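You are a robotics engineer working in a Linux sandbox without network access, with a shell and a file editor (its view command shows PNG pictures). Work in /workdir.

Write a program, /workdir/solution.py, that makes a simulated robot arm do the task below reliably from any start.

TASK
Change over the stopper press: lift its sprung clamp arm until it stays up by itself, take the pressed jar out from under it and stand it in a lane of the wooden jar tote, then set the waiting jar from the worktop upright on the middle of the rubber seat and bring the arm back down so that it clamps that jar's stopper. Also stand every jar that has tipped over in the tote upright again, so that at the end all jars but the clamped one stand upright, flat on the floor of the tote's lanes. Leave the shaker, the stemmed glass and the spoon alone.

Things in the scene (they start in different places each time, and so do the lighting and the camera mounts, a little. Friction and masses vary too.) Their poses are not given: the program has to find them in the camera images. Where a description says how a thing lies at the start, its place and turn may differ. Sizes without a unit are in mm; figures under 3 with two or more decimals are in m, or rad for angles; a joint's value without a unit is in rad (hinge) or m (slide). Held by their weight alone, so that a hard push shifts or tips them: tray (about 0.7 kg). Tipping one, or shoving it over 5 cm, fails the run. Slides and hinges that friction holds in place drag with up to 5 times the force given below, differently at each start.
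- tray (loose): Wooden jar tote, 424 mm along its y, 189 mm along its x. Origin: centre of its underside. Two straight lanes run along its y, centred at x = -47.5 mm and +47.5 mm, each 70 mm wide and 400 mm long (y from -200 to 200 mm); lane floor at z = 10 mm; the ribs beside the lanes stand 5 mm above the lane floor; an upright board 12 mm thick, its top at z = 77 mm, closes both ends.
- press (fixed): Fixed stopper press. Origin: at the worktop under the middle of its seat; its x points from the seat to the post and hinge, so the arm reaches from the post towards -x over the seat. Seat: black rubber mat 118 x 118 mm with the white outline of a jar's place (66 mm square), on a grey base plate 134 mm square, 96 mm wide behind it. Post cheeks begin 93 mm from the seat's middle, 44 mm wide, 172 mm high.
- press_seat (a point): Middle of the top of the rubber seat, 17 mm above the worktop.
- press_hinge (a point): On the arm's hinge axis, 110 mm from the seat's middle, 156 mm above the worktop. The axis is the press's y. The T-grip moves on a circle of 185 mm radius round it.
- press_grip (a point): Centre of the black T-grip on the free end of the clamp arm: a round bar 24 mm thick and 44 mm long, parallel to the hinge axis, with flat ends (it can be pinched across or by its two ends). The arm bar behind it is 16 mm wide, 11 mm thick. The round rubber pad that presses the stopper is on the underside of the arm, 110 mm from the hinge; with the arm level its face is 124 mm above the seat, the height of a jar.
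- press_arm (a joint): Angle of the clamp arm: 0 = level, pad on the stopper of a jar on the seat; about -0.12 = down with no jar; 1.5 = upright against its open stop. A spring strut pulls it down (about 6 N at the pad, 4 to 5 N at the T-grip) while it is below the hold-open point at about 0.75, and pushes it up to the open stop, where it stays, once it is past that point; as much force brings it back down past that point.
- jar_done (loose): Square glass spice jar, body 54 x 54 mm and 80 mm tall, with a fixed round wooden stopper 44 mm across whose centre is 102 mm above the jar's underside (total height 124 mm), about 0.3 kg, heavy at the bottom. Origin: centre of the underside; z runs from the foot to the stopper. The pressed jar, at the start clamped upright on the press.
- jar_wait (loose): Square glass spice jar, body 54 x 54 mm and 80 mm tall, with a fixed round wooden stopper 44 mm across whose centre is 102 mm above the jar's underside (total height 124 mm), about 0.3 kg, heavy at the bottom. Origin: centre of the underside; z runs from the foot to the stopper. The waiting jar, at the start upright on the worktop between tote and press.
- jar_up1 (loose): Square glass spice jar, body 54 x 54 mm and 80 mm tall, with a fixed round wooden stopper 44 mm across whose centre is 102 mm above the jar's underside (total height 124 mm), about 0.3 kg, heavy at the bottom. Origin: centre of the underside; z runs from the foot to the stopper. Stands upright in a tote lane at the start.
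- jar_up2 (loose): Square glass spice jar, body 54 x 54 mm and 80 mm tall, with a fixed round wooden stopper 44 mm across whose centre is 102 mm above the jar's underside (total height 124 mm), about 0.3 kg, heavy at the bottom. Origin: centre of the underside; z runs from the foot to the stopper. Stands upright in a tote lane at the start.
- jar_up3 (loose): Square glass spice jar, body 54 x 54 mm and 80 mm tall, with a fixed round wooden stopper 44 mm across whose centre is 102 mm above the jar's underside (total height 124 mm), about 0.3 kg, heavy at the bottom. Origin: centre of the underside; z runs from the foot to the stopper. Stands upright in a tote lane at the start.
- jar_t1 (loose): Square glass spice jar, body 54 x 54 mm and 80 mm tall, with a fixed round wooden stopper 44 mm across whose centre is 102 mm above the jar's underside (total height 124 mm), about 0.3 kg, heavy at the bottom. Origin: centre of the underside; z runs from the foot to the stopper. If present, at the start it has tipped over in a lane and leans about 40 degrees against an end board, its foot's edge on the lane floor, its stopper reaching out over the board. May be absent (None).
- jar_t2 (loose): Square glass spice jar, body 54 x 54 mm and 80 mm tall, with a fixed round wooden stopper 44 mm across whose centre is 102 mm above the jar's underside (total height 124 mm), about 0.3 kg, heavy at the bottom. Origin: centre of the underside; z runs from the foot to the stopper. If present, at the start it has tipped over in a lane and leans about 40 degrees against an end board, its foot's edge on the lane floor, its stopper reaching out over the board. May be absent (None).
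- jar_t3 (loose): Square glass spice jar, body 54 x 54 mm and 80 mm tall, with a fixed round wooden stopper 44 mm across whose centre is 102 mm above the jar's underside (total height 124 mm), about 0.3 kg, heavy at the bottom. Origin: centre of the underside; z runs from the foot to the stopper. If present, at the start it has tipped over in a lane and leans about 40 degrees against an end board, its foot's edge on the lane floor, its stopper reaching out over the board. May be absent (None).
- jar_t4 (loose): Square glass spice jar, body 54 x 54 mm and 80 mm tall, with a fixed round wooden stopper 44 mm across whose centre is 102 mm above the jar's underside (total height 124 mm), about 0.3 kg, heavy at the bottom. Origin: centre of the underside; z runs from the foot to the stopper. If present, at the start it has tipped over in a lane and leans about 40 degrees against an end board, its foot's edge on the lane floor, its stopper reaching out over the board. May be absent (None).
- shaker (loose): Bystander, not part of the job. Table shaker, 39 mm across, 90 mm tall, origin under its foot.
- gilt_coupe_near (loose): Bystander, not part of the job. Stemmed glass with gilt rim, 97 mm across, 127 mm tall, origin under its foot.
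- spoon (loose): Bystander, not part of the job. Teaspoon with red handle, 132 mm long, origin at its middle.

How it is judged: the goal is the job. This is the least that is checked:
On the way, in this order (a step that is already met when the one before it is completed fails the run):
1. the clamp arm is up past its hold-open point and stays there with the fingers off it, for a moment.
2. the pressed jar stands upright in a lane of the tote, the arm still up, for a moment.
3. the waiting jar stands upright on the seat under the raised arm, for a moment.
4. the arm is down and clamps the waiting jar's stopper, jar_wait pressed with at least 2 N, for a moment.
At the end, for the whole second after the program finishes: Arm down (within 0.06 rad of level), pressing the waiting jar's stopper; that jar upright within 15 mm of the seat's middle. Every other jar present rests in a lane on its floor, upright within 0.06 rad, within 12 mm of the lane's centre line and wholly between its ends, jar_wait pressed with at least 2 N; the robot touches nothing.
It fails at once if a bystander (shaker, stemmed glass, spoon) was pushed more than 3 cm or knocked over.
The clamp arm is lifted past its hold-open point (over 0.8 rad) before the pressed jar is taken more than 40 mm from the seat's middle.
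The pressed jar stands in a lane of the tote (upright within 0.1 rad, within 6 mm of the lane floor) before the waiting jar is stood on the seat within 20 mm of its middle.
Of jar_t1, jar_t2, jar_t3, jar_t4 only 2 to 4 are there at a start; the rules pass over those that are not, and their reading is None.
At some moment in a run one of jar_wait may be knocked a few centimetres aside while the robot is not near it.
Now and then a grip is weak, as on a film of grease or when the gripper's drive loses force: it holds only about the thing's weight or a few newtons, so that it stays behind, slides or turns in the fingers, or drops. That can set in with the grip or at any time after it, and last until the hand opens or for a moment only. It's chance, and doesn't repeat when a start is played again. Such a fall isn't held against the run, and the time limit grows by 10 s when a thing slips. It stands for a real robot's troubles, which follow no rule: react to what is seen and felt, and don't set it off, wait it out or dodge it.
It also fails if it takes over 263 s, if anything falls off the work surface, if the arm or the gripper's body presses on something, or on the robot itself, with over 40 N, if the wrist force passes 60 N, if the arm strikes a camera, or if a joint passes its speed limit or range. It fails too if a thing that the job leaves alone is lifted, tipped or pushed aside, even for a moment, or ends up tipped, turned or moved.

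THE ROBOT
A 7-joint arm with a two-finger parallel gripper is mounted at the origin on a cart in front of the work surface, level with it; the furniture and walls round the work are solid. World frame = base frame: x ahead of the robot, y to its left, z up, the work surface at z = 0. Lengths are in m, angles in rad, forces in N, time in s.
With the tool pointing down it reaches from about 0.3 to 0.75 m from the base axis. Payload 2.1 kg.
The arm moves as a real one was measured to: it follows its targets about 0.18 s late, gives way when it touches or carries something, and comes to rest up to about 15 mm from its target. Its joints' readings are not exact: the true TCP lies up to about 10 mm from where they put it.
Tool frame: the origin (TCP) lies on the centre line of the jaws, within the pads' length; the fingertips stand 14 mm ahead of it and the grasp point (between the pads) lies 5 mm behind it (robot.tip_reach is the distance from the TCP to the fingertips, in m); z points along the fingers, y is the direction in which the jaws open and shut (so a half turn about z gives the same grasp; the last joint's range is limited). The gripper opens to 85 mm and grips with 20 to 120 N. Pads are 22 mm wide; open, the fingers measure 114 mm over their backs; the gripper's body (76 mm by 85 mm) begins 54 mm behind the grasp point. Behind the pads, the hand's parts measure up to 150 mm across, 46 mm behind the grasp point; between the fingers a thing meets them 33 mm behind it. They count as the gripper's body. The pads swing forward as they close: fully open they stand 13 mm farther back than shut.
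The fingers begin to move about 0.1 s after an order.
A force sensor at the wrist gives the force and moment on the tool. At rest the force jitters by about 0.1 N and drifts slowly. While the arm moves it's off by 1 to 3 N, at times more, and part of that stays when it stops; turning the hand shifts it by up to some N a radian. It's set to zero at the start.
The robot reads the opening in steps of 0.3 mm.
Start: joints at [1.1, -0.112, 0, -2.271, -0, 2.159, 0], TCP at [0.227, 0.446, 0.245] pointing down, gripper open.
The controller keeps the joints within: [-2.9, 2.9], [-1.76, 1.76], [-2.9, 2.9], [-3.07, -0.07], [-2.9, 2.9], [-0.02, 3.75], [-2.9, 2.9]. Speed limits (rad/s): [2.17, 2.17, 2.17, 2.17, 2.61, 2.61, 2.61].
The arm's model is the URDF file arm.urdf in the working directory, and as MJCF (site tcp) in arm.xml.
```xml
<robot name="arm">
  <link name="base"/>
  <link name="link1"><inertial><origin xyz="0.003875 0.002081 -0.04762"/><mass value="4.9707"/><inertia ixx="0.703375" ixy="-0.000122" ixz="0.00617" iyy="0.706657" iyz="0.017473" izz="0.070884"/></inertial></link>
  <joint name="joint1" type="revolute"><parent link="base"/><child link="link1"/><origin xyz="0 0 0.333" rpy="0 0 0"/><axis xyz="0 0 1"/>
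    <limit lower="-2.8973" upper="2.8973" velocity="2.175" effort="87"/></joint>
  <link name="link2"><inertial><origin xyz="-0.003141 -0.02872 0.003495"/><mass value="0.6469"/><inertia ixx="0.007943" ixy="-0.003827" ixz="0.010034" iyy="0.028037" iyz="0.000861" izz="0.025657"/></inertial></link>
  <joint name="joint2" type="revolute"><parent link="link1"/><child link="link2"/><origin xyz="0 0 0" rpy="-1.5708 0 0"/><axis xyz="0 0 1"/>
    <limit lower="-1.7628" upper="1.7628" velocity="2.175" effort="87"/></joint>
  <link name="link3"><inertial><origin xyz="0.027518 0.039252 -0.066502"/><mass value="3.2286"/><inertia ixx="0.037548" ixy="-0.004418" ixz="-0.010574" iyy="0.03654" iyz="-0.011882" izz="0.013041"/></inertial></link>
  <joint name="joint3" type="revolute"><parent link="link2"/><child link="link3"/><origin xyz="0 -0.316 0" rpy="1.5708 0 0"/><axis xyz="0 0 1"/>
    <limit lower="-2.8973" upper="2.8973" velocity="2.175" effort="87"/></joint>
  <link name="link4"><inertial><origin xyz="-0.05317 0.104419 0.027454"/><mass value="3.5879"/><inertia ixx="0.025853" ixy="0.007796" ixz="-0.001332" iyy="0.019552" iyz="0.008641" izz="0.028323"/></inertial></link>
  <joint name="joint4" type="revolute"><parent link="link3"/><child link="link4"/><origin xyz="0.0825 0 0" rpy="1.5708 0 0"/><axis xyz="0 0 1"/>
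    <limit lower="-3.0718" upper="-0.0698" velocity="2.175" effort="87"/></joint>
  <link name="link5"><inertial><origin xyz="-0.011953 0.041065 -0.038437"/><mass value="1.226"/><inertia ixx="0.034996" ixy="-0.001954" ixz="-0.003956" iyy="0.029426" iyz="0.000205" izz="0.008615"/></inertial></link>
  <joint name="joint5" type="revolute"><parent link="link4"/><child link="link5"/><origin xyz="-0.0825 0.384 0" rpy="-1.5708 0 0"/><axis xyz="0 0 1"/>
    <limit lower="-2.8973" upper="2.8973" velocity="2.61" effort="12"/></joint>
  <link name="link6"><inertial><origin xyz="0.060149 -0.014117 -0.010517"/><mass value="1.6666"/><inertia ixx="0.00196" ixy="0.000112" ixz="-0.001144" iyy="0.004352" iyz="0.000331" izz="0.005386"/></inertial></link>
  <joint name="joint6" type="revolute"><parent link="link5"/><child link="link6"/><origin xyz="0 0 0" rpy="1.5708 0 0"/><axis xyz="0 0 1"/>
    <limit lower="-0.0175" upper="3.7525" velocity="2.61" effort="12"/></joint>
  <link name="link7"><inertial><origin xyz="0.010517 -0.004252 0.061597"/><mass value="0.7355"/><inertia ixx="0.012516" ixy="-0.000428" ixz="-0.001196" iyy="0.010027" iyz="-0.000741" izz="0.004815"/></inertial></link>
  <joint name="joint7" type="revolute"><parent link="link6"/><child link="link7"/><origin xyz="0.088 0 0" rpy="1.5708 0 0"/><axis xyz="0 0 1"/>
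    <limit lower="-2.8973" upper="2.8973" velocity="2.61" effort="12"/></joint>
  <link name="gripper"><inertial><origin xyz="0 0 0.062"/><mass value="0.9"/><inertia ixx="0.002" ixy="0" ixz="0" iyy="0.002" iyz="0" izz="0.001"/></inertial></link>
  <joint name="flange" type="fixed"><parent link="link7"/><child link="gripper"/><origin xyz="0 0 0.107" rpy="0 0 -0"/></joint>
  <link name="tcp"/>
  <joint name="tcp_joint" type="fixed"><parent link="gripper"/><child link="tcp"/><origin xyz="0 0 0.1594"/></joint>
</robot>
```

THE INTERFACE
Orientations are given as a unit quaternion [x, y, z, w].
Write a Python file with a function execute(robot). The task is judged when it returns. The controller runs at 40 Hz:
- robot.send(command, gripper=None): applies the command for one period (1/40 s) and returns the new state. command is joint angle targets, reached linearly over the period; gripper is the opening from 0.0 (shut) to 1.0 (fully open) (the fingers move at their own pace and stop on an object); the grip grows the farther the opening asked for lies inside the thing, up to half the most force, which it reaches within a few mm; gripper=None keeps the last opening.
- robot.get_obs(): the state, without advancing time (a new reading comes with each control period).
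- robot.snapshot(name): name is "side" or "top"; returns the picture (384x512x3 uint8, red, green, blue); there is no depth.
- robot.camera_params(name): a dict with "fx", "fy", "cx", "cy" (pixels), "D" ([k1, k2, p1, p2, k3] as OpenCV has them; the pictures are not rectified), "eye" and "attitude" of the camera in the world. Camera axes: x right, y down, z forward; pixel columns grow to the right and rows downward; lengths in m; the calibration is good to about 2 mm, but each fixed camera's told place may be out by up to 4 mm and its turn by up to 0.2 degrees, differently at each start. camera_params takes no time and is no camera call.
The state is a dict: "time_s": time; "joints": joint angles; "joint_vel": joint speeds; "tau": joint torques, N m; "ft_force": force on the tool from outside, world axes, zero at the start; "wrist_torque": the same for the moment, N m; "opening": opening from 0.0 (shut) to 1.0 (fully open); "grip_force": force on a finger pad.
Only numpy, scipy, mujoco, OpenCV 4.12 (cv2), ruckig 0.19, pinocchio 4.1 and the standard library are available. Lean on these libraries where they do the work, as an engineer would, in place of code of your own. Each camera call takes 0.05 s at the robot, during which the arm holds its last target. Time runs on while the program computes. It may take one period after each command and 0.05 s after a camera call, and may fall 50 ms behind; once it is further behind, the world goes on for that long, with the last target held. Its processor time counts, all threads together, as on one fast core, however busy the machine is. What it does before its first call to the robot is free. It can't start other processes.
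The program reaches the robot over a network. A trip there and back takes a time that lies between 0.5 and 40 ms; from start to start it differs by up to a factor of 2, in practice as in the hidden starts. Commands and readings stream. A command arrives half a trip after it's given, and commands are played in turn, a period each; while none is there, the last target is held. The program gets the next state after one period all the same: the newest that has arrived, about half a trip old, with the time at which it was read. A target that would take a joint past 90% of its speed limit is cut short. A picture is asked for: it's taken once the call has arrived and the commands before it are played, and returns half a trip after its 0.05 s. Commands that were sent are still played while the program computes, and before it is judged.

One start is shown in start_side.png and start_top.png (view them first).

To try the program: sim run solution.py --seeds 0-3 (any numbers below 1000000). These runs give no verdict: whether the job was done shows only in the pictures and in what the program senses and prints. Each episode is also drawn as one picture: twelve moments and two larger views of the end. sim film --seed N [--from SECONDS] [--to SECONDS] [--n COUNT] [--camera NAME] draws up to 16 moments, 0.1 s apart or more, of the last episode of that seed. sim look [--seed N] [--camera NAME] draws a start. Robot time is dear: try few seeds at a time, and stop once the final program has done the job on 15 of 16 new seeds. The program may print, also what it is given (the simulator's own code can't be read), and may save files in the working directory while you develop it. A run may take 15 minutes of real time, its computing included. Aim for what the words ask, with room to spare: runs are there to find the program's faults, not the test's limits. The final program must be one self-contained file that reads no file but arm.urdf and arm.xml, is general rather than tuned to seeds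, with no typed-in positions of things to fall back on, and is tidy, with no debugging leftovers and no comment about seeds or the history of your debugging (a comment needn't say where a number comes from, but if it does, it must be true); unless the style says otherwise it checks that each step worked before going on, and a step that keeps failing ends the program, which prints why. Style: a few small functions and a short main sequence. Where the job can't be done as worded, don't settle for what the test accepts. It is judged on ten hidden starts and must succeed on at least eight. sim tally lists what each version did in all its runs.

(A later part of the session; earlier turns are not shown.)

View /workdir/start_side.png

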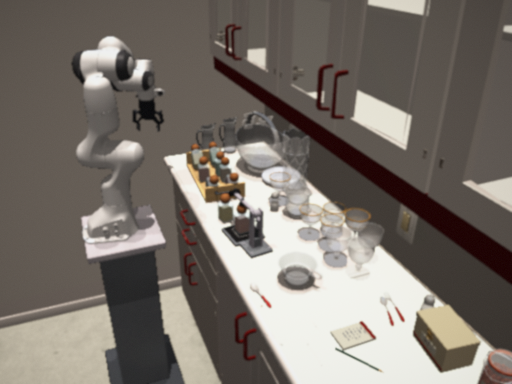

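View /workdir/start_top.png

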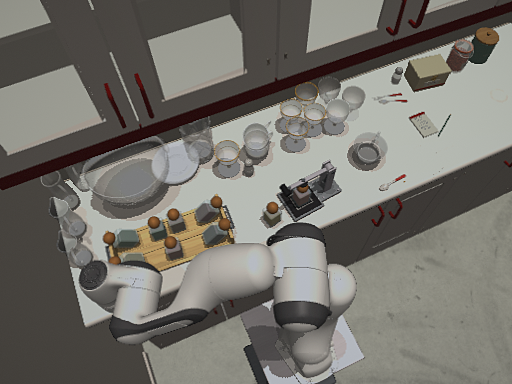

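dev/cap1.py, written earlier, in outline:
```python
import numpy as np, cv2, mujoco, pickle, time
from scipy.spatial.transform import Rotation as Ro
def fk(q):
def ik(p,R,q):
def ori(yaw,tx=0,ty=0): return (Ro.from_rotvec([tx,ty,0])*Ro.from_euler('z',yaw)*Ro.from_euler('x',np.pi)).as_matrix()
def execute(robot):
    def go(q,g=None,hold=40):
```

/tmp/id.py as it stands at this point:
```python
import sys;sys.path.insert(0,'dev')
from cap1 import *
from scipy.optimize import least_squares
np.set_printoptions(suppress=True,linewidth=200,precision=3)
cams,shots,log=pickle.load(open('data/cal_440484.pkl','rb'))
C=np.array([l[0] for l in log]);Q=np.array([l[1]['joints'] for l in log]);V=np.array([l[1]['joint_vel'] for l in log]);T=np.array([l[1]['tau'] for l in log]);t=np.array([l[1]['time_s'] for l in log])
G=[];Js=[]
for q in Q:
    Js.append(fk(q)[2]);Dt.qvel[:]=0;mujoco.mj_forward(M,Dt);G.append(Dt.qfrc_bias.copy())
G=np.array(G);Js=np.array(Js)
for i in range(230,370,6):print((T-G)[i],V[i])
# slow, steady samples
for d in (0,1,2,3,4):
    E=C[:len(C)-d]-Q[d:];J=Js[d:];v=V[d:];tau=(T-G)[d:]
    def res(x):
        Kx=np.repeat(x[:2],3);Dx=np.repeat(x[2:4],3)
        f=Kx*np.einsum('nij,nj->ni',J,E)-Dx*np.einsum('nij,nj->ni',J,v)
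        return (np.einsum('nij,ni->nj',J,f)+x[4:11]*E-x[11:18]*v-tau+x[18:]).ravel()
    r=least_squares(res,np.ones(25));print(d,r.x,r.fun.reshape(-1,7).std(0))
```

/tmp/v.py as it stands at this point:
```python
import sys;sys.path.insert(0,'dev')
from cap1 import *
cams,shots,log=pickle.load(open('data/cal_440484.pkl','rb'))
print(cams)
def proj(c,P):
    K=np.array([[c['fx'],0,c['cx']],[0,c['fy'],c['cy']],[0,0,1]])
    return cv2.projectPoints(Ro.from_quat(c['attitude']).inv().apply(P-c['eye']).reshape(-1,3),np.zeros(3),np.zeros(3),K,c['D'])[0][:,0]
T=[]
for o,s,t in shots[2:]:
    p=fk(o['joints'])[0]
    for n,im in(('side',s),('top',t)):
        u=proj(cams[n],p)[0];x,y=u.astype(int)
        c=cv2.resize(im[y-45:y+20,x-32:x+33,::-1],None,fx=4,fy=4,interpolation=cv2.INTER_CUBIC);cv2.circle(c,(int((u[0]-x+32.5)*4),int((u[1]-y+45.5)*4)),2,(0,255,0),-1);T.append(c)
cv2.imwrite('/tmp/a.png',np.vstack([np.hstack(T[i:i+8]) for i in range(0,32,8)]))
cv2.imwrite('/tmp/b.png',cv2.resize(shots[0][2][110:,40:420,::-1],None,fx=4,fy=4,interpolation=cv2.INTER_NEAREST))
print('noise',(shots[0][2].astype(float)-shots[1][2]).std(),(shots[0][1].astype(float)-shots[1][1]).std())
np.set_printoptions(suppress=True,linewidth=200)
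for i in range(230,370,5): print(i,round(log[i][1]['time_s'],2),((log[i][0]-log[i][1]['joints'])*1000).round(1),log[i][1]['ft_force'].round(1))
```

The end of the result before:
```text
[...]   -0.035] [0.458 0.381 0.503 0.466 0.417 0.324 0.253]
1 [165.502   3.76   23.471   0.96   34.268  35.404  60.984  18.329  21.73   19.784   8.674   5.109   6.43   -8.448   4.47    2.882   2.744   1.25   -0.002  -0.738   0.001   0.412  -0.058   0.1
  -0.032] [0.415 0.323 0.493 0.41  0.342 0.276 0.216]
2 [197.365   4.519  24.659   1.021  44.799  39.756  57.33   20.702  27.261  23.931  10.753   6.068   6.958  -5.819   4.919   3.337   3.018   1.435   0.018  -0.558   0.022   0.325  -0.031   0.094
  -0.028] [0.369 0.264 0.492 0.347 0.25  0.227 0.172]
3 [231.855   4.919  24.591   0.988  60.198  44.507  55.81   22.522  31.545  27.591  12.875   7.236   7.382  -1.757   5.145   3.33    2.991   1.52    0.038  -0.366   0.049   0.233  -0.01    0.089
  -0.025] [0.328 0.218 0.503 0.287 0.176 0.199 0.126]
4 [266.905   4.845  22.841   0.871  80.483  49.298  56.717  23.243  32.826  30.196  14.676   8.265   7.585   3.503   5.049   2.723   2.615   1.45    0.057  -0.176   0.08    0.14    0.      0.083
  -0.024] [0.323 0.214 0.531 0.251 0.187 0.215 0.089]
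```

```bash
cd /workdir; cat >> /tmp/id.py <<'E'
print('static')
s=np.abs(V).max(1)<.004
s&=np.r_[np.zeros(10,bool),np.abs(C[10:]-C[:-10]).max(1)<1e-6]
E=(C-Q)[s];J=Js[s];tau=(T-G)[s]
def res(x):
    f=np.repeat(x[:2],3)*np.einsum('nij,nj->ni',J,E)
    return (np.einsum('nij,ni->nj',J,f)+x[2:9]*E-tau+x[9:]).ravel()
r=least_squares(res,np.ones(16));print(r.x,r.fun.reshape(-1,7).std(0));print(tau.min(0),tau.max(0))
for j in range(7):
    m=np.abs(V[:,j])>.05
    if m.any(): print(j,np.linalg.lstsq(np.c_[np.sign(V[m,j]),V[m,j],np.ones(m.sum()),np.gradient(V[:,j])[m]*40],(T-G)[m,j],rcond=None)[0])
E
sed -i 's/(0,1,2,3,4)/(5,6)/' /tmp/id.py; python /tmp/id.py | tail -14
```

```text
[ 0.329 -2.328  0.391 -0.037 -1.015 -0.424 -0.445] [-0.001  0.001 -0.001  0.001 -0.    -0.001  0.   ]
5 [299.245   4.374  19.103   0.71  101.643  53.46   59.591  22.585  31.084  31.601  15.849   8.406   7.422   9.386   4.622   1.734   1.957   1.215   0.074  -0.01    0.11    0.055  -0.001   0.077
  -0.023] [0.4   0.27  0.573 0.258 0.258 0.264 0.078]
6 [322.473   3.637  13.224   0.542 114.845  56.243  63.875  20.917  28.081  32.06   16.392   6.949   6.79   15.074   3.971   0.724   1.146   0.861   0.088   0.102   0.135  -0.005  -0.01    0.074
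  -0.024] [0.549 0.367 0.626 0.298 0.324 0.315 0.095]
static
[143.906   8.679  61.648  41.891  43.174  34.896  33.179  23.802  13.409  -0.012  -0.58    0.001   0.387  -0.013   0.071  -0.022] [0.16  0.199 0.202 0.163 0.033 0.033 0.035]
[-0.831 -2.745 -0.701 -0.114 -1.033 -0.612 -0.528] [ 0.518 -0.17   0.466  2.183  0.769  0.799  0.528]
0 [ 0.605  0.844 -0.082  1.336]
1 [ 1.148  0.175 -1.533  1.302]
3 [ 1.102 -0.355  0.905  0.27 ]
4 [ 0.865  0.06  -0.141  0.095]
5 [0.593 0.05  0.047 0.054]
6 [ 0.509  0.022 -0.001  0.04 ]
```

```bash
cd /workdir; cat > dev/armsim.py <<'E'
import numpy as np,mujoco
class Arm:
    def __init__(s,x,q):
        s.M=mujoco.MjModel.from_xml_path('/workdir/arm.xml');s.D=mujoco.MjData(s.M);s.x=x
        s.M.opt.timestep=.025/8;s.M.opt.integrator=mujoco.mjtIntegrator.mjINT_IMPLICITFAST
        s.M.dof_frictionloss[:]=x[18:25];s.M.dof_solimp[:,:2]=.9999;s.M.dof_solref[:,0]=.007;s.M.dof_damping[:]=x[11:18]
        s.D.qpos[:]=q;mujoco.mj_forward(s.M,s.D);s.h=[q.copy()]*100;s.J=np.zeros((6,7));s.f=np.zeros(3)
    def send(s,c):
        x=s.x;a=s.h[-1];s.h=s.h[-100:]+[a+(c-a)*(k+1)/8 for k in range(8)]
        d=x[25]*320;i=int(d);w=d-i
        Kx=np.repeat(x[:2],3);Dx=np.repeat(x[2:4],3)
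        for k in range(8):
            t=s.h[k-8-i]*(1-w)+w*s.h[k-9-i];e=t-s.D.qpos
            mujoco.mj_jacSite(s.M,s.D,s.J[:3],s.J[3:],0);J=s.J
            s.D.qfrc_applied[:]=J.T@(Kx*(J@e)-Dx*(J@s.D.qvel))+x[4:11]*e+s.D.qfrc_bias+J[:3].T@(s.f+[0,0,-x[26]])
            mujoco.mj_step(s.M,s.D)
        return s.D.qpos.copy(),s.D.qvel.copy()
E
cat > /tmp/id2.py <<'E'
import sys,pickle;sys.path.insert(0,'dev')
from armsim import *
from scipy.optimize import least_squares
from multiprocessing import Pool
np.set_printoptions(suppress=True,linewidth=200,precision=3)
cams,shots,log=pickle.load(open('data/cal_440484.pkl','rb'))
C=np.array([l[0] for l in log])[:1200];Q=np.array([l[1]['joints'] for l in log])[:1200]
x0=np.array([300,8,30,1.5,50,40,50,25,35,25,13,4,6,5,4,2,1.5,1,.6,1.1,.9,1.1,.87,.6,.5,.07,2.5])
def res(z):
    a=Arm(x0*np.exp(z),Q[0]);return np.r_[(np.array([a.send(c)[0] for c in C])-Q).ravel(),z*.01]
P=Pool(4)
def jac(z):
    r=P.map(res,[z]+[z+.02*e for e in np.eye(len(z))]);return (np.array(r[1:])-r[0]).T/.02
r=least_squares(res,x0*0,jac,max_nfev=15);x=x0*np.exp(r.x);print(x,r.fun[:-27].reshape(-1,7).std(0)*1000);np.save('data/arm.npy',x)
E
time OMP_NUM_THREADS=1 python /tmp/id2.py
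```

```text
[384.224  17.     37.904   2.078  59.712  34.673  51.14   41.79   76.868  33.437   9.982   5.839   5.721   3.545   7.972   6.223   2.193   0.85    0.547   1.167   0.766   1.127   1.803   0.841
   0.527   0.113   3.104] [2.579 2.198 2.927 2.853 1.589 2.552 1.325]

real	0m31.871s
user	1m32.531s
sys	0m0.238s
```

View /workdir/pics/film_2_1.png

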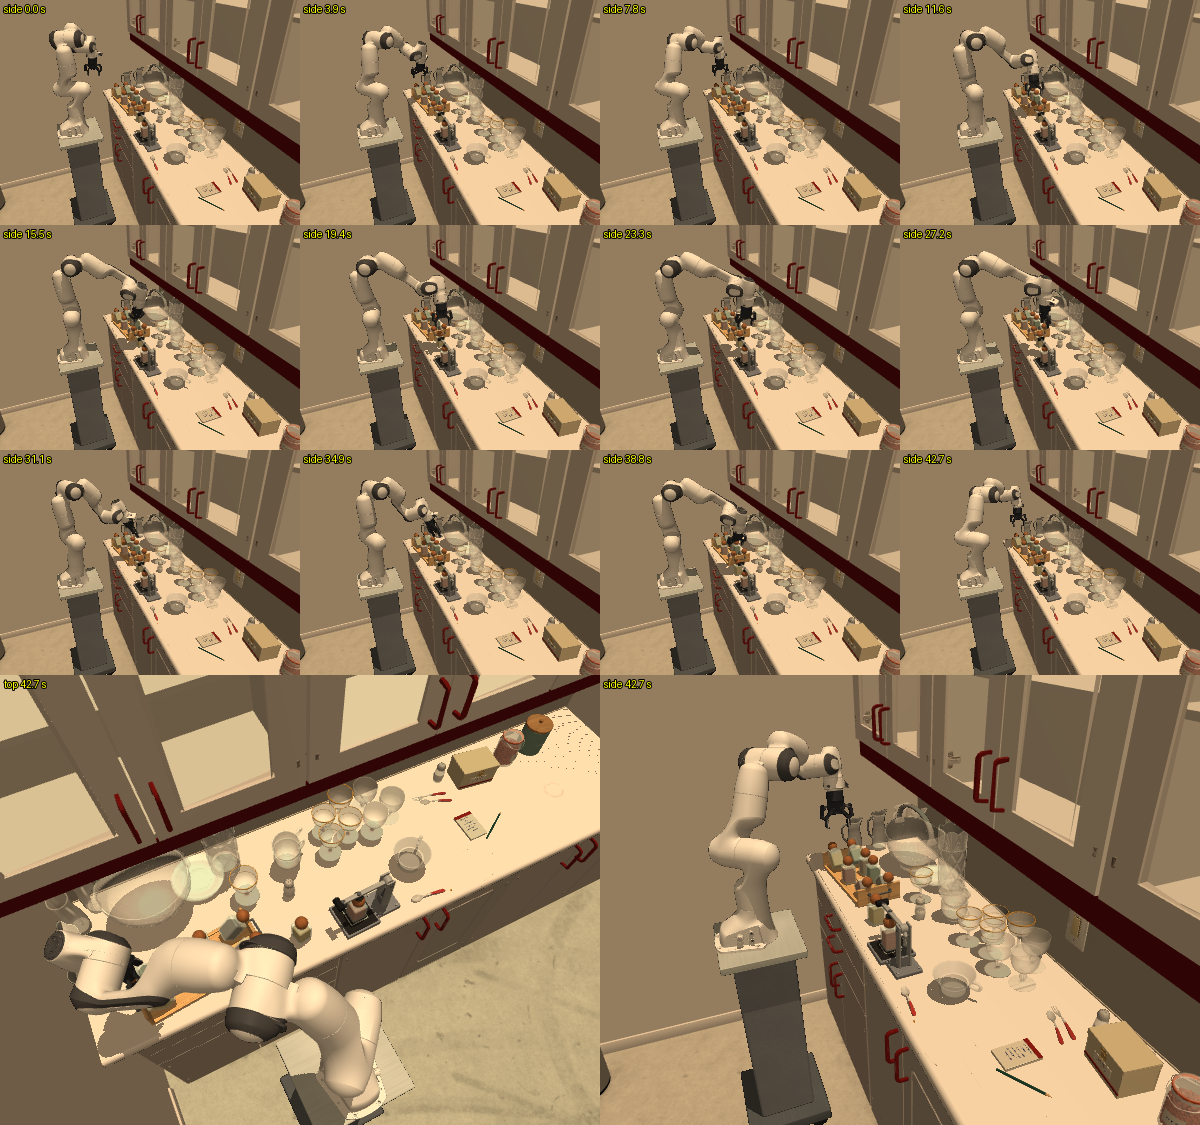

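```bash
cd /workdir; cat > /tmp/ct.py <<'E'
import sys;sys.path.insert(0,'dev')
from armsim import *
from cap1 import fk,ik,ori
from multiprocessing import Pool
np.set_printoptions(suppress=True,linewidth=200,precision=1)
xa=np.load('data/arm.npy');xb=np.array([400,15,37,2,40,30,50,25,35,25,10,4,6,5,5,3,2,1,.6,1.15,.8,1.1,.87,.6,.5,.11,3])
KQ=np.array([40,30,50,25,35,25,10.]);KX=np.repeat([400,15.],3);F=np.array([.55,1.15,.7,1.1,.87,.6,.5])
def trial(a):
    x,ff,k1,k2,ks=a
    rng=np.random.default_rng(0);q=ik(np.array([.45,0,.25]),ori(1.57),np.array([0,-.2,0,-2.4,0,2.2,-1.5]));A=Arm(x,q)
    z=np.zeros(7);bias=np.zeros(7);H=[q]*6;ex=q.copy();m=[q,q];out=[];p=np.array([.45,0,.25]);yaw=1.57
    def step(qn,still):
        nonlocal z,bias,ex
        z=np.clip(z+np.clip((qn-H[-1])/.003,-.25,.25),-1,1);H.append(qn);ex+=(H[-6]-ex)*.22
        J=fk(qn)[2];e=ex-m[-2];K=J.T@(KX[:,None]*J)+np.diag(KQ)
        g=ks if still else 1
        bias+=g*.025*(k1*e+k2*np.linalg.pinv(J[:3])@(J[:3]@e))
        m.append(A.send(qn+bias+np.linalg.solve(K,ff*F*z))[0]);return fk(m[-1])[0]
    for i in range(10):
        g=np.array([rng.uniform(.4,.55),rng.uniform(-.3,.4),.19]);y2=1.57+rng.uniform(-.3,.3);r=[]
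        for tgt,n in((g,60),(g-[0,0,.08],40),(g+[0,0,.05],30)):
            dev=0
            for k in range(1,n+1):
                s=k/n;s=s**3*(10-15*s+6*s*s);q=ik(p+s*(tgt-p),ori(yaw+s*(y2-yaw)),q);c=step(q,0);dev=max(dev,np.linalg.norm((c-tgt)[:2]))
            p=tgt;yaw=y2;E=[np.linalg.norm(step(q,k>8)-p) for k in range(50 if n>30 else 1)]
            if n>30:r+=[E[15],E[30],E[49]]
            if n==40:r+=[dev,np.abs(m[-1]-q).max()]
        out.append(r)
    return np.r_[np.mean(out,0),np.max(out,0)]*1000
cf=[(ff,k1,k2,ks) for ff in(0,.8,1) for k1,k2,ks in((2,0,1),(1.5,1.5,1),(2,0,2.5),(1,1,2.5))]
R=Pool(4).map(trial,[(x,*c) for c in cf for x in(xa,xb)])
for i,c in enumerate(cf):print(c,'\n  ',R[2*i],'\n  ',R[2*i+1])
E
OMP_NUM_THREADS=1 python /tmp/ct.py
```

```text
(0, 2, 0, 1) 
   [10.7  7.5  4.  12.5  6.   2.   4.5 15.6 14.   9.8  7.7 13.1  6.7  2.5  6.6 19.4] 
   [10.1  7.3  4.1 11.9  6.6  1.7  4.9 10.3 14.4  9.7  8.3 13.5  7.3  2.7  6.8 18.2]
(0, 1.5, 1.5, 1) 
   [ 9.5  9.3  4.6 16.3  5.9  5.   4.8 12.9 21.6 24.  10.2 18.6  6.7  5.9  7.9 17.9] 
   [ 9.9  8.7  4.6 15.9  5.3  5.6  5.1 15.1 22.6 23.6  9.9 18.2  6.8  6.5  7.7 21.2]
(0, 2, 0, 2.5) 
   [10.7 10.   8.5 12.3  6.7  8.2  9.3 27.8 14.1 20.3 13.4 13.   8.2  9.5 15.7 31.6] 
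   [10.1  9.5  8.  11.7  7.   7.2  8.4 30.6 14.8 17.  12.1 13.2  8.4 10.5 12.6 37.7]
(0, 1, 1, 2.5) 
   [10.   9.9  8.4 12.8  8.7  7.1  9.7 23.2 13.9 19.3 14.1 13.4 10.3  9.4 15.5 37.9] 
   [ 9.5  9.   7.7 12.6  8.   8.1  8.  23.6 14.2 17.2 13.2 13.3  9.7 10.7 13.4 38. ]
(0.8, 2, 0, 1) 
   [10.7  7.3  4.8 10.6  4.6  2.3  7.6  7.6 15.7 11.7  7.5 12.7  5.8  3.7  9.5 12.6] 
   [10.   7.5  4.9 10.2  3.8  1.6  8.5  6.  12.5 11.8  7.5 13.3  7.3  3.7 10.7 13.3]
(0.8, 1.5, 1.5, 1) 
   [ 9.2  8.5  4.3 14.2  4.8  5.1  6.7 14.6 23.9 22.5 10.1 15.4  6.3  6.1  8.6 19. ] 
   [ 9.5  8.2  4.6 14.2  5.3  5.2  7.4 13.7 25.4 22.5 11.5 16.1  6.   6.1  9.8 21.3]
(0.8, 2, 0, 2.5) 
   [10.4  9.8  8.5 11.6  6.7  6.4 10.1 27.5 15.1 19.5 15.2 13.3  8.1  8.7 16.1 32.5] 
   [ 9.9  9.   8.2 10.7  7.   5.6  9.4 36.7 13.1 15.6 12.9 12.4  7.7 10.3 12.6 39.2]
(0.8, 1, 1, 2.5) 
   [ 9.9  9.6  8.3 11.9  7.2  7.7 10.4 22.8 12.4 19.2 15.1 12.7  7.6  8.7 16.3 34.9] 
   [ 9.6  8.3  7.7 11.5  6.5  8.4  9.5 25.7 12.4 16.4 14.9 13.3  7.1 10.9 13.3 41.2]
(1, 2, 0, 1) 
   [10.9  7.4  4.8 10.2  3.9  1.7  8.8  5.8 16.4 12.2  7.3 12.8  5.8  2.5 10.4 10.6] 
   [10.1  7.7  5.   9.9  3.2  1.4  9.8  5.6 13.4 12.3  7.5 13.3  7.3  2.6 11.8 12. ]
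(1, 1.5, 1.5, 1) 
   [ 9.1  8.4  4.3 13.7  5.3  4.9  7.5 13.3 24.3 22.2 10.1 15.1  6.7  5.9 10.4 19. ] 
   [ 9.3  8.2  4.6 13.7  5.6  4.8  8.2 12.3 26.  22.  11.4 15.9  7.1  5.7 10.6 22.2]
(1, 2, 0, 2.5) 
   [10.4  9.9  8.6 11.2  6.6  6.1 10.5 29.9 15.7 19.5 15.6 12.8  7.8  8.6 16.4 33.7] 
   [ 9.9  9.1  8.5 10.4  7.1  4.5 10.  36.5 12.4 15.7 13.7 12.4  7.6  9.7 13.  39.2]
(1, 1, 1, 2.5) 
   [10.   9.7  8.1 11.3  7.   7.4 11.2 23.7 13.1 19.2 15.5 12.6  7.5  9.  17.  36.1] 
   [ 9.6  8.3  7.8 10.8  6.7  7.2 10.4 28.  12.1 16.1 15.3 13.4  7.4 11.  13.4 41.5]
```

```bash
cd /workdir; python - <<'E'
s=open('/tmp/ct.py').read()
a=s.index("    def step");b=s.index("    for i in range(10)")
s=s[:a]+'''    DX=np.repeat([37,2.],3);DQ=np.array([4,6,5,5,3,2,1.]);MM=np.zeros((7,7))
    def step(qn,still):
        nonlocal z,bias,ex
        v=(qn-H[-1])*40;acc=(v-(H[-1]-H[-2])*40)*40;H.append(qn)
        J=fk(qn)[2];K=J.T@(KX[:,None]*J)+np.diag(KQ);mujoco.mj_crb(cap1.M,cap1.Dt);mujoco.mj_fullM(cap1.M,MM,cap1.Dt.qM)
        slow=np.abs(np.array(H[-10:])-qn).max()<ks
        d=.025*k1*(H[-7]-m[-2])*slow;bias+=d
        z=np.clip(z+np.clip((v/40+k2*d)/.002,-.25,.25),-1,1)
        u=ff*F*z+J.T@(DX*(J@v))+DQ*v+MM@acc+J[2]*2.8
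        m.append(A.send(qn+bias+np.linalg.solve(K,u))[0]);return fk(m[-1])[0]
'''+s[b:]
s=s.replace("H=[q]*6","H=[q]*10").replace("from cap1","import cap1\nfrom cap1").replace("for ff in(0,.8,1) for k1,k2,ks in((2,0,1),(1.5,1.5,1),(2,0,2.5),(1,1,2.5))","for ff in(.7,.9) for k1,k2,ks in((0,0,1),(2,0,.02),(2,1,.02),(3,1,.02),(1.5,1,.02),(2,1,.1))")
open('/tmp/ct.py','w').write(s)
E
OMP_NUM_THREADS=1 python /tmp/ct.py 2>&1 | tail -40
```

```text
    return list(map(*args))
  File "/tmp/ct.py", line 28, in trial
    s=k/n;s=s**3*(10-15*s+6*s*s);q=ik(p+s*(tgt-p),ori(yaw+s*(y2-yaw)),q);c=step(q,0);dev=max(dev,np.linalg.norm((c-tgt)[:2]))
                                                                           ~~~~^^^^^
  File "/tmp/ct.py", line 17, in step
    J=fk(qn)[2];K=J.T@(KX[:,None]*J)+np.diag(KQ);mujoco.mj_crb(cap1.M,cap1.Dt);mujoco.mj_fullM(cap1.M,MM,cap1.Dt.qM)
                                                                               ~~~~~~~~~~~~~~~^^^^^^^^^^^^^^^^^^^^^^
TypeError: mj_fullM(): incompatible function arguments. The following argument types are supported:
    1. (m: mujoco._structs.MjModel, d: mujoco._structs.MjData, dst: typing.Annotated[numpy.typing.NDArray[numpy.float64], "[m, n]", "flags.writeable", "flags.c_contiguous"]) -> None

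Invoked with: <mujoco._structs.MjModel object at 0x7f2fe9914230>, array([[0., 0., 0., 0., 0., 0., 0.],
       [0., 0., 0., 0., 0., 0., 0.],
       [0., 0., 0., 0., 0., 0., 0.],
       [0., 0., 0., 0., 0., 0., 0.],
       [0., 0., 0., 0., 0., 0., 0.],
       [0., 0., 0., 0., 0., 0., 0.],
       [0., 0., 0., 0., 0., 0., 0.]]), array([0., 0., 0., 0., 0., 0., 0., 0., 0., 0., 0., 0., 0., 0., 0., 0., 0., 0., 0., 0., 0., 0., 0., 0., 0., 0., 0., 0.])
"""

The above exception was the direct cause of the following exception:

Traceback (most recent call last):
  File "/tmp/ct.py", line 35, in <module>
    R=Pool(4).map(trial,[(x,*c) for c in cf for x in(xa,xb)])
TypeError: mj_fullM(): incompatible function arguments. The following argument types are supported:
    1. (m: mujoco._structs.MjModel, d: mujoco._structs.MjData, dst: typing.Annotated[numpy.typing.NDArray[numpy.float64], "[m, n]", "flags.writeable", "flags.c_contiguous"]) -> None

Invoked with: <mujoco._structs.MjModel object at 0x7f2fe9914230>, array([[0., 0., 0., 0., 0., 0., 0.],
       [0., 0., 0., 0., 0., 0., 0.],
       [0., 0., 0., 0., 0., 0., 0.],
       [0., 0., 0., 0., 0., 0., 0.],
       [0., 0., 0., 0., 0., 0., 0.],
       [0., 0., 0., 0., 0., 0., 0.],
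       [0., 0., 0., 0., 0., 0., 0.]]), array([0., 0., 0., 0., 0., 0., 0., 0., 0., 0., 0., 0., 0., 0., 0., 0., 0., 0., 0., 0., 0., 0., 0., 0., 0., 0., 0., 0.])
```

```bash
cd /workdir; sed -i 's/mj_fullM(cap1.M,MM,cap1.Dt.qM)/mj_fullM(cap1.M,cap1.Dt,MM)/; s/mj_crb/mj_makeM/' /tmp/ct.py; OMP_NUM_THREADS=1 python /tmp/ct.py 2>&1 | tail -36
```

```text
(0.7, 0, 0, 1) 
   [1.7 1.7 1.7 0.6 0.6 0.6 1.5 6.8 2.1 2.1 2.1 0.7 0.7 0.7 1.8 7. ] 
   [1.9 1.9 1.9 1.1 1.1 1.1 1.8 7.1 2.3 2.3 2.3 1.2 1.2 1.2 2.2 7.3]
(0.7, 2, 0, 0.02) 
   [3.2 2.9 1.2 1.2 1.  1.  2.4 3.6 4.6 4.3 2.7 2.3 1.6 1.5 2.8 5.5] 
   [ 2.5  0.5  0.9  2.1  2.4  2.6  2.   9.   3.1  1.8  1.8  3.4  3.4  3.6  3.9 14.1]
(0.7, 2, 1, 0.02) 
   [0.9 0.6 0.5 1.1 1.  0.4 1.9 1.3 1.3 1.  1.3 1.4 1.2 0.7 2.7 2. ] 
   [1.8 0.5 0.6 2.  1.7 0.2 1.9 1.  2.4 1.3 0.9 2.1 1.8 0.4 2.2 1.6]
(0.7, 3, 1, 0.02) 
   [1.  1.1 0.9 0.9 0.7 0.8 1.5 1.8 2.  1.5 1.2 1.8 1.1 1.6 2.1 2.5] 
   [1.1 0.8 0.8 1.5 1.1 0.7 1.6 2.8 1.7 1.3 1.1 2.1 1.4 1.1 1.8 4.1]
(0.7, 1.5, 1, 0.02) 
   [1.1 0.7 0.5 1.2 1.2 0.5 2.2 1.4 1.4 1.4 1.2 1.4 1.3 0.8 2.8 1.8] 
   [2.1 0.9 0.4 2.  2.  0.6 1.9 2.5 2.7 1.5 1.1 2.2 2.1 0.9 2.2 4. ]
(0.7, 2, 1, 0.1) 
   [1.2 1.2 0.7 2.5 0.6 0.6 1.6 2.4 1.9 1.7 1.  2.9 1.4 0.9 2.5 3. ] 
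   [0.8 0.6 0.6 2.3 1.  0.5 1.2 2.3 1.4 1.4 1.3 2.7 1.3 1.1 1.8 3.5]
(0.9, 0, 0, 1) 
   [0.9 0.9 0.9 0.7 0.7 0.7 1.7 1.7 1.9 2.  2.  0.8 0.8 0.8 1.8 2.7] 
   [0.9 0.9 0.9 0.6 0.6 0.6 0.8 2.2 2.  2.  2.  0.6 0.6 0.6 1.1 2.5]
(0.9, 2, 0, 0.02) 
   [ 4.5  4.5  3.7  7.7  3.7  2.8  6.7 16.   6.1  6.3  5.3 10.2  5.   3.5  8.7 22. ] 
   [1.2 0.6 0.6 1.3 0.8 0.9 1.2 3.1 2.8 1.8 1.2 3.2 1.3 1.5 2.6 5.7]
(0.9, 2, 1, 0.02) 
   [1.7 1.3 1.6 1.2 1.  1.2 1.8 4.1 2.2 2.7 2.2 1.5 1.3 1.6 2.6 6.1] 
   [1.  0.5 0.4 0.8 0.3 0.3 0.8 1.3 1.7 1.  0.9 1.2 0.6 0.5 1.8 1.7]
(0.9, 3, 1, 0.02) 
   [1.7 1.7 1.5 1.3 1.3 1.5 1.7 3.5 2.4 3.  2.3 1.6 2.3 1.8 2.7 4.4] 
   [1.2 1.  0.8 0.7 0.6 0.7 1.1 1.9 2.  1.9 1.5 1.1 1.3 1.2 2.7 2.9]
(0.9, 1.5, 1, 0.02) 
   [1.5 1.4 1.4 0.7 0.8 0.6 1.5 1.5 3.  2.  2.4 1.2 1.3 1.3 2.3 4.7] 
   [1.  0.4 0.3 0.9 0.7 0.3 0.8 1.1 1.7 0.9 1.1 1.1 0.9 0.5 1.4 2.1]
(0.9, 2, 1, 0.1) 
   [1.8 1.7 1.2 2.2 1.4 1.7 1.7 3.5 2.6 3.1 2.2 2.6 2.2 2.5 2.2 4.3] 
   [1.5 1.  0.7 2.2 1.  1.  1.2 2.6 2.2 1.4 1.  2.3 1.1 1.1 1.5 3. ]
```

```bash
cd /workdir; cat > dev/p0_head.py <<'E'
"""Change over the stopper press and stand up the jars that have tipped over in the tote.

The program calibrates hand and cameras against each other, then repeats: look at the
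scene, do the next thing that is still to be done. Jars are handled by their ball stopper.
"""
import itertools
from collections import deque
from dataclasses import dataclass

import cv2
import mujoco
import numpy as np
from scipy.optimize import least_squares
from scipy.spatial.transform import Rotation

UP = np.array([0.0, 0.0, 1.0])


class Failure(Exception):
    """The job cannot go on."""


def turn(x=0.0, y=0.0, z=0.0):
    return Rotation.from_rotvec([x, y, z]).as_matrix()


def wrap(angle, period):
    return (angle + period / 2) % period - period / 2


E
cat > dev/p1_arm.py <<'E'
# ---------------------------------------------------------------- arm

DT = 1 / 40
STROKE = 0.085
PARK = np.array([1.5, -0.45, 0.0, -2.45, 0.0, 2.0, -0.3])   # out of the top camera's way

# The arm behaves like springs and dampers at the tool and in the joints, with dry friction.
TOOL_SPRING, TOOL_DAMPER = np.repeat([400.0, 15.0], 3), np.repeat([37.0, 2.0], 3)
JOINT_SPRING = np.array([40.0, 30, 50, 25, 35, 25, 10])
JOINT_DAMPER = np.array([4.0, 6, 5, 5, 3, 2, 1])
JOINT_FRICTION = np.array([0.44, 0.92, 0.56, 0.88, 0.7, 0.48, 0.4])
SAG = 2.8   # N that the arm's own gravity compensation is short of
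LAG = 7     # periods from a target to the reading that shows it

MODEL = mujoco.MjModel.from_xml_path("arm.xml")
DATA = mujoco.MjData(MODEL)


def forward(q):
    """Position, orientation and Jacobian of the TCP."""
    DATA.qpos[:] = q
    mujoco.mj_kinematics(MODEL, DATA)
    mujoco.mj_comPos(MODEL, DATA)
    jac = np.zeros((6, 7))
    mujoco.mj_jacSite(MODEL, DATA, jac[:3], jac[3:], 0)
    return DATA.site_xpos[0].copy(), DATA.site_xmat[0].reshape(3, 3).copy(), jac


def inverse(pos, rot, q):
    """Joint angles near q for a TCP pose. Joint 3 stays as it is, so the elbow stays up."""
    q, free = q.copy(), [0, 1, 3, 4, 5, 6]
    for _ in range(60):
        at, facing, jac = forward(q)
        error = np.r_[pos - at, cv2.Rodrigues(rot @ facing.T)[0].ravel()]
        if np.abs(error).max() < 2e-5:
            if np.all(np.abs(q - MODEL.jnt_range.mean(1)) < np.ptp(MODEL.jnt_range, axis=1) / 2 - 0.1):
                return q
            break
        change = np.linalg.solve(jac[:, free], error)
        q[free] += change / max(1.0, np.abs(change).max() / 0.3)
    raise Failure(f"the arm cannot reach {pos.round(3)}")


def hand_down(yaw=0.0):
    """Tool pointing down, its jaws closing along the heading `yaw`."""
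    return turn(z=yaw + np.pi / 2) @ turn(x=np.pi)


def ease(seconds):
    """Minimum-jerk progress from 0 to 1, one value a period."""
    s = np.linspace(0, 1, max(int(seconds / DT), 2) + 1)[1:]
    return s ** 3 * (10 - 15 * s + 6 * s * s)


class Arm:
    """Makes the soft arm follow a path closely, by feed-forward and a slow trim."""

    def __init__(self, robot):
        self.robot, self.obs = robot, robot.get_obs()
        self.path = deque([np.array(self.obs["joints"])] * 10, maxlen=10)
        self.offset = np.zeros(7)     # true joint angles minus their readings
        self.trim = np.zeros(7)
        self.sliding = np.zeros(7)    # direction in which each joint last moved
        self.load = np.zeros(3)       # force the hand is expected to exert
        self.gripper = 1.0
        self.touching = False         # no trimming while the hand is held back by something

    @property
    def goal(self):
        return forward(self.path[-1])[:2]

    @property
    def pose(self):
        return forward(self.obs["joints"] + self.offset)[:2]

    @property
    def width(self):
        return self.obs["opening"] * STROKE

    def step(self, q):
        speed = (q - self.path[-1]) / DT
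        acceleration = (q - 2 * self.path[-1] + self.path[-2]) / DT ** 2
        self.path.append(q)
        change = np.zeros(7)
        if not self.touching and np.abs(np.array(self.path) - q).max() < 0.03:
            change = 2.0 * DT * (self.path[-LAG] - self.obs["joints"] - self.offset)
        self.trim = np.clip(self.trim + change, -0.06, 0.06)
        self.sliding = np.clip(self.sliding + np.clip((speed * DT + change) / 0.002, -0.25, 0.25), -1, 1)
        jac, inertia = forward(q)[2], np.zeros((7, 7))
        mujoco.mj_makeM(MODEL, DATA)
        mujoco.mj_fullM(MODEL, DATA, inertia)
        torque = (inertia @ acceleration + JOINT_FRICTION * self.sliding + JOINT_DAMPER * speed
                  + jac.T @ (TOOL_DAMPER * (jac @ speed)) + jac[:3].T @ (self.load + SAG * UP))
        stiffness = jac.T @ (TOOL_SPRING[:, None] * jac) + np.diag(JOINT_SPRING)
        target = q - self.offset + self.trim + np.linalg.solve(stiffness, torque)
        self.obs = self.robot.send(target, self.gripper)

    def wait(self, seconds):
        """Stay put; returns the mean wrist force meanwhile."""
        forces = []
        for _ in range(round(seconds / DT)):
            self.step(self.path[-1])
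            forces.append(self.obs["ft_force"])
        return np.mean(forces, axis=0)

    def settle(self, tolerance=0.0012):
        self.wait(0.3)
        for _ in range(12):
            if np.linalg.norm(self.pose[0] - self.goal[0]) < tolerance:
                break
            self.wait(0.1)

    def set_width(self, width, seconds=0.0):
        self.gripper = width / STROKE
        if seconds:
            self.wait(seconds)

    def swing(self, q):
        """Straight move in joint space."""
        start = self.path[-1]
        for s in ease(0.7 + 0.95 * np.abs(q - start).max()):
            self.step(start + s * (q - start))

    def follow(self, pose_at, seconds, stop=None):
        """Move the TCP along pose_at(0..1); False if stop() ended the move early."""
        for s in ease(seconds):
            self.step(inverse(*pose_at(s), self.path[-1]))
            if stop and stop():
                self.brake()
                return False
        return True

    def brake(self):
        stride = self.path[-1] - self.path[-2]
        for share in np.linspace(1, 0, 2 + int(np.abs(stride).max() / 0.002))[1:]:
            self.step(self.path[-1] + share * stride)

    def move(self, pos, rot=None, speed=0.25, stop=None):
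        """Straight move of the TCP."""
        start, facing = self.goal
        spin = np.zeros(3) if rot is None else Rotation.from_matrix(rot @ facing.T).as_rotvec()
        seconds = 0.45 + max(np.linalg.norm(pos - start) / speed, np.linalg.norm(spin) / 0.9)
        return self.follow(lambda s: (start + s * (pos - start), turn(*(s * spin)) @ facing), seconds, stop)


E
cat > dev/t2.py <<'E'
import pickle
def execute(robot):
    cams={c:robot.camera_params(c) for c in('side','top')};shots=[];a=Arm(robot)
    def shot(): shots.append((robot.get_obs(),robot.snapshot('side'),robot.snapshot('top')))
    a.swing(PARK);a.settle();shot()
    for p,yaw,tx,ty in [((.36,.40,.26),0,-.8,0),((.36,.40,.26),0,0,0),((.40,.42,.24),0,.8,0),((.42,.2,.26),0,-.9,0),((.48,.3,.2),0,0,0),((.42,.1,.26),0,.8,0),((.40,-.05,.24),0,.8,0),((.36,-.05,.3),0,0,0),((.42,-.15,.26),0,-.9,0),((.40,-.25,.28),0,.8,0),((.42,-.3,.38),0,0,0),((.36,-.3,.26),0,0,0),((.36,-.05,.3),0,0,0),((.40,.2,.3),0,0,0),((.36,.40,.26),0,0,0)]:
        a.swing(inverse(np.array(p),turn(tx,ty)@hand_down(yaw),a.path[-1]));e=[]
        for k in range(3): a.wait(.25);e.append(np.linalg.norm(a.pose[0]-p)*1000)
        shot();print(a.path[-1].round(2),np.round(e,1),((a.path[-1]-a.obs['joints'])*1000).round(),(a.trim*1000).round())
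    pickle.dump((cams,shots),open(f'data/cal2_{int(cams["top"]["eye"][1]*1e5)}.pkl','wb'))
E
cat dev/p0_head.py dev/p1_arm.py dev/t2.py > dev/run.py; sim run dev/run.py --seeds 2,4; ls data
```

```text
seed 2: ran (39.61 s)
  peaks (forces smoothed over 0.04 s; joint_speed as a share of its limit): {'wrist_N': 2.96, 'joint_speed': 0.55}
  printed:
    [ 1.04  0.55  0.   -1.38 -0.4   1.23 -0.53] [5.9 3.9 3.6] [ 2.  6.  2.  8. -3.  4. -0.] [  1.  15.   6.  17. -11.  -4.  -2.]
    [ 0.84 -0.02  0.   -2.12 -0.    2.1  -0.73] [6.7 3.8 0.9] [ 1. -2. -2. -3.  0.  0.  1.] [-2. -3.  3. -3.  0. -2. -3.]
    [ 0.67 -0.04  0.   -2.38  1.24  2.5  -1.89] [2.8 1.8 1.2] [-1.  1. -0.  1. -2.  1. -0.] [-5. -3.  2. -1. -4. -0. -2.]
    [ 0.78  0.23  0.   -1.92 -0.59  1.45 -0.64] [1.8 1.2 1.2] [ 0. -2. -0. -1. -1. -3.  1.] [-0. -5.  1. -1. -5. -4.  4.]
    [ 0.56  0.13  0.   -2.09 -0.    2.23 -1.01] [2.1 1.8 1.3] [-1.  3.  1.  2.  2.  2. -1.] [-4.  0.  6.  0. -1. -2. -3.]
    [-0.16 -0.25  0.   -2.5   0.86  1.93 -2.18] [1.4 1.  0.5] [ 1. -1. -1.  0. -0. -1.  1.] [-4. -2.  4.  2. -1. -6. -2.]
    [-0.52 -0.11  0.   -2.38  0.68  1.75 -2.4 ] [3.4 1.1 2. ] [ 3. -0. -1.  2. -1.  6.  1.] [-4. -3.  2. -4. -2.  3. -6.]
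    [-0.14 -0.6   0.   -2.57 -0.    1.97 -1.71] [0.9 0.9 0.9] [ 0. -1. -1.  1. -1. -2.  2.] [ 2.  4. -0.  3. -8.  2.  7.]
    [ 0.07 -0.23  0.   -2.53 -1.    1.95 -0.93] [1.9 1.9 1.7] [ 0. -2. -1. -2.  0. -4. -2.] [ 3. -3. -2.  0. -7. -6.  4.]
    [-0.84  0.21  0.   -1.85  0.5   1.43 -2.51] [3.7 3.3 2.7] [ 2.  2. -1.  3.  1.  7. -1.] [-6.  2.  6.  5.  2.  5. -3.]
    [-0.62 -0.15  0.   -1.96 -0.    1.81 -2.19] [3.7 3.2 2.2] [ 2. -1. -2. -2. -1. -4.  1.] [ 4.  2. -6.  0. -6. -0.  4.]
    [-0.69 -0.22  0.   -2.35 -0.    2.13 -2.27] [3.5 2.7 1.4] [-2.  3.  1.  1.  0.  4. -2.] [-7.  7.  2.  7. -7.  4. -5.]
    [-0.14 -0.6   0.   -2.57 -0.    1.97 -1.71] [5.4 5.1 2.4] [ 1. -2.  6. -2.  1. -2.  5.] [10.  1. -8.  0.  2. -6.  3.]
    [ 0.46 -0.32  0.   -2.34 -0.    2.02 -1.11] [3.5 3.3 1.4] [-3. -2.  2. -2. -2. -1. -1.] [  8.  -4. -10.  -3.  -8.   6.   5.]
    [ 0.84 -0.02  0.   -2.12 -0.    2.1  -0.73] [1.5 1.2 1.7] [-1.  0.  4. -0.  1.  1. -3.] [ 1. -5. -2. -4.  1.  7. -0.]
seed 4: ran (39.97 s)
  peaks (forces smoothed over 0.04 s; joint_speed as a share of its limit): {'wrist_N': 3.03, 'joint_speed': 0.55}
  printed:
    [ 1.04  0.55  0.   -1.38 -0.4   1.23 -0.53] [6.1 3.9 3.5] [ 2.  6.  2.  8. -3.  3. -0.] [  0.  17.   6.  18. -11.  -5.  -2.]
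    [ 0.84 -0.02  0.   -2.12 -0.    2.1  -0.73] [6.7 3.7 0.8] [ 1. -2. -2. -3.  0.  1.  1.] [-2. -3.  4. -4.  0. -2. -3.]
    [ 0.67 -0.04  0.   -2.38  1.24  2.5  -1.89] [2.8 1.8 1.2] [-0.  1. -1.  2. -2.  0. -0.] [-4. -3.  0. -0. -4. -1. -3.]
    [ 0.78  0.23  0.   -1.92 -0.59  1.45 -0.64] [1.9 0.8 0.9] [-0. -2. -0. -1. -0. -1.  0.] [ 1. -5. -1. -0. -5. -2.  4.]
    [ 0.56  0.13  0.   -2.09 -0.    2.23 -1.01] [2.6 1.8 1. ] [-0.  3.  0.  2.  1.  0. -1.] [-4.  0.  6.  0. -0. -3. -3.]
    [-0.16 -0.25  0.   -2.5   0.86  1.93 -2.18] [1.  0.8 0.3] [ 1. -1. -1. -0. -0. -0.  1.] [-3. -2.  3.  1. -1. -6. -2.]
    [-0.52 -0.11  0.   -2.38  0.68  1.75 -2.4 ] [3.3 1.1 2. ] [ 3. -1. -0.  2. -1.  6.  2.] [-4. -3.  1. -4. -2.  3. -7.]
    [-0.14 -0.6   0.   -2.57 -0.    1.97 -1.71] [1.  1.  0.9] [ 0. -1. -0.  1. -1. -2.  2.] [ 2.  4.  0.  4. -8.  2.  8.]
    [ 0.07 -0.23  0.   -2.53 -1.    1.95 -0.93] [2.  1.9 1.7] [ 0. -2. -0. -2.  0. -4. -2.] [ 2. -3. -0.  0. -7. -6.  4.]
    [-0.84  0.21  0.   -1.85  0.5   1.43 -2.51] [3.7 3.4 2.8] [ 2.  2. -2.  2.  1.  7. -2.] [-6.  2.  6.  5.  2.  5. -3.]
    [-0.62 -0.15  0.   -1.96 -0.    1.81 -2.19] [3.5 3.4 2.3] [ 3. -1. -4. -2. -1. -5.  1.] [ 4.  2. -5.  0. -7. -0.  4.]
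    [-0.69 -0.22  0.   -2.35 -0.    2.13 -2.27] [3.5 2.8 1.5] [-2.  3.  1.  1.  0.  4. -2.] [-7.  6.  2.  7. -7.  4. -5.]
    [-0.14 -0.6   0.   -2.57 -0.    1.97 -1.71] [5.4 5.1 2.4] [ 1. -2.  6. -2.  1. -2.  5.] [10.  0. -8.  0.  2. -6.  3.]
    [ 0.46 -0.32  0.   -2.34 -0.    2.02 -1.11] [3.6 3.4 1.5] [-3. -2.  1. -2. -2. -1. -1.] [  8.  -3. -10.  -3.  -8.   6.   5.]
    [ 0.84 -0.02  0.   -2.12 -0.    2.1  -0.73] [1.4 1.2 1.6] [-1.  0.  4. -0.  1.  1. -3.] [ 1. -5. -2. -4.  1.  7.  0.]
seed 2 drawn, picture: /workdir/pics/film_4_2.png
seed 4 drawn, picture: /workdir/pics/film_4_4.png
2 run
arm.npy
cal2_21025.pkl
cal2_21532.pkl
cal_440484.pkl
```

```bash
cd /workdir; cat > /tmp/v.py <<'E'
import sys;sys.path.insert(0,'dev')
from cap1 import *
cams,shots=pickle.load(open('data/cal2_21025.pkl','rb'))
def proj(c,P):
    K=np.array([[c['fx'],0,c['cx']],[0,c['fy'],c['cy']],[0,0,1]])
    return cv2.projectPoints(Ro.from_quat(c['attitude']).inv().apply(P-c['eye']).reshape(-1,3),np.zeros(3),np.zeros(3),K,c['D'])[0][:,0]
T=[]
for o,s,t in shots:
    p,R,_=fk(o['joints']);p=p-.06*R[:,2]
    for n,im in(('side',s),('top',t)):
        u=proj(cams[n],p)[0];x,y=u.astype(int)
        c=cv2.resize(cv2.getRectSubPix(im,(80,80),(int(x),int(y)))[...,::-1],None,fx=3,fy=3,interpolation=cv2.INTER_CUBIC);T.append(c)
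T=T[2:]+T[:2]
cv2.imwrite('/tmp/a.png',np.vstack([np.hstack(T[i:i+8]) for i in range(0,32,8)]))
E
python /tmp/v.py
```

View /tmp/a.png

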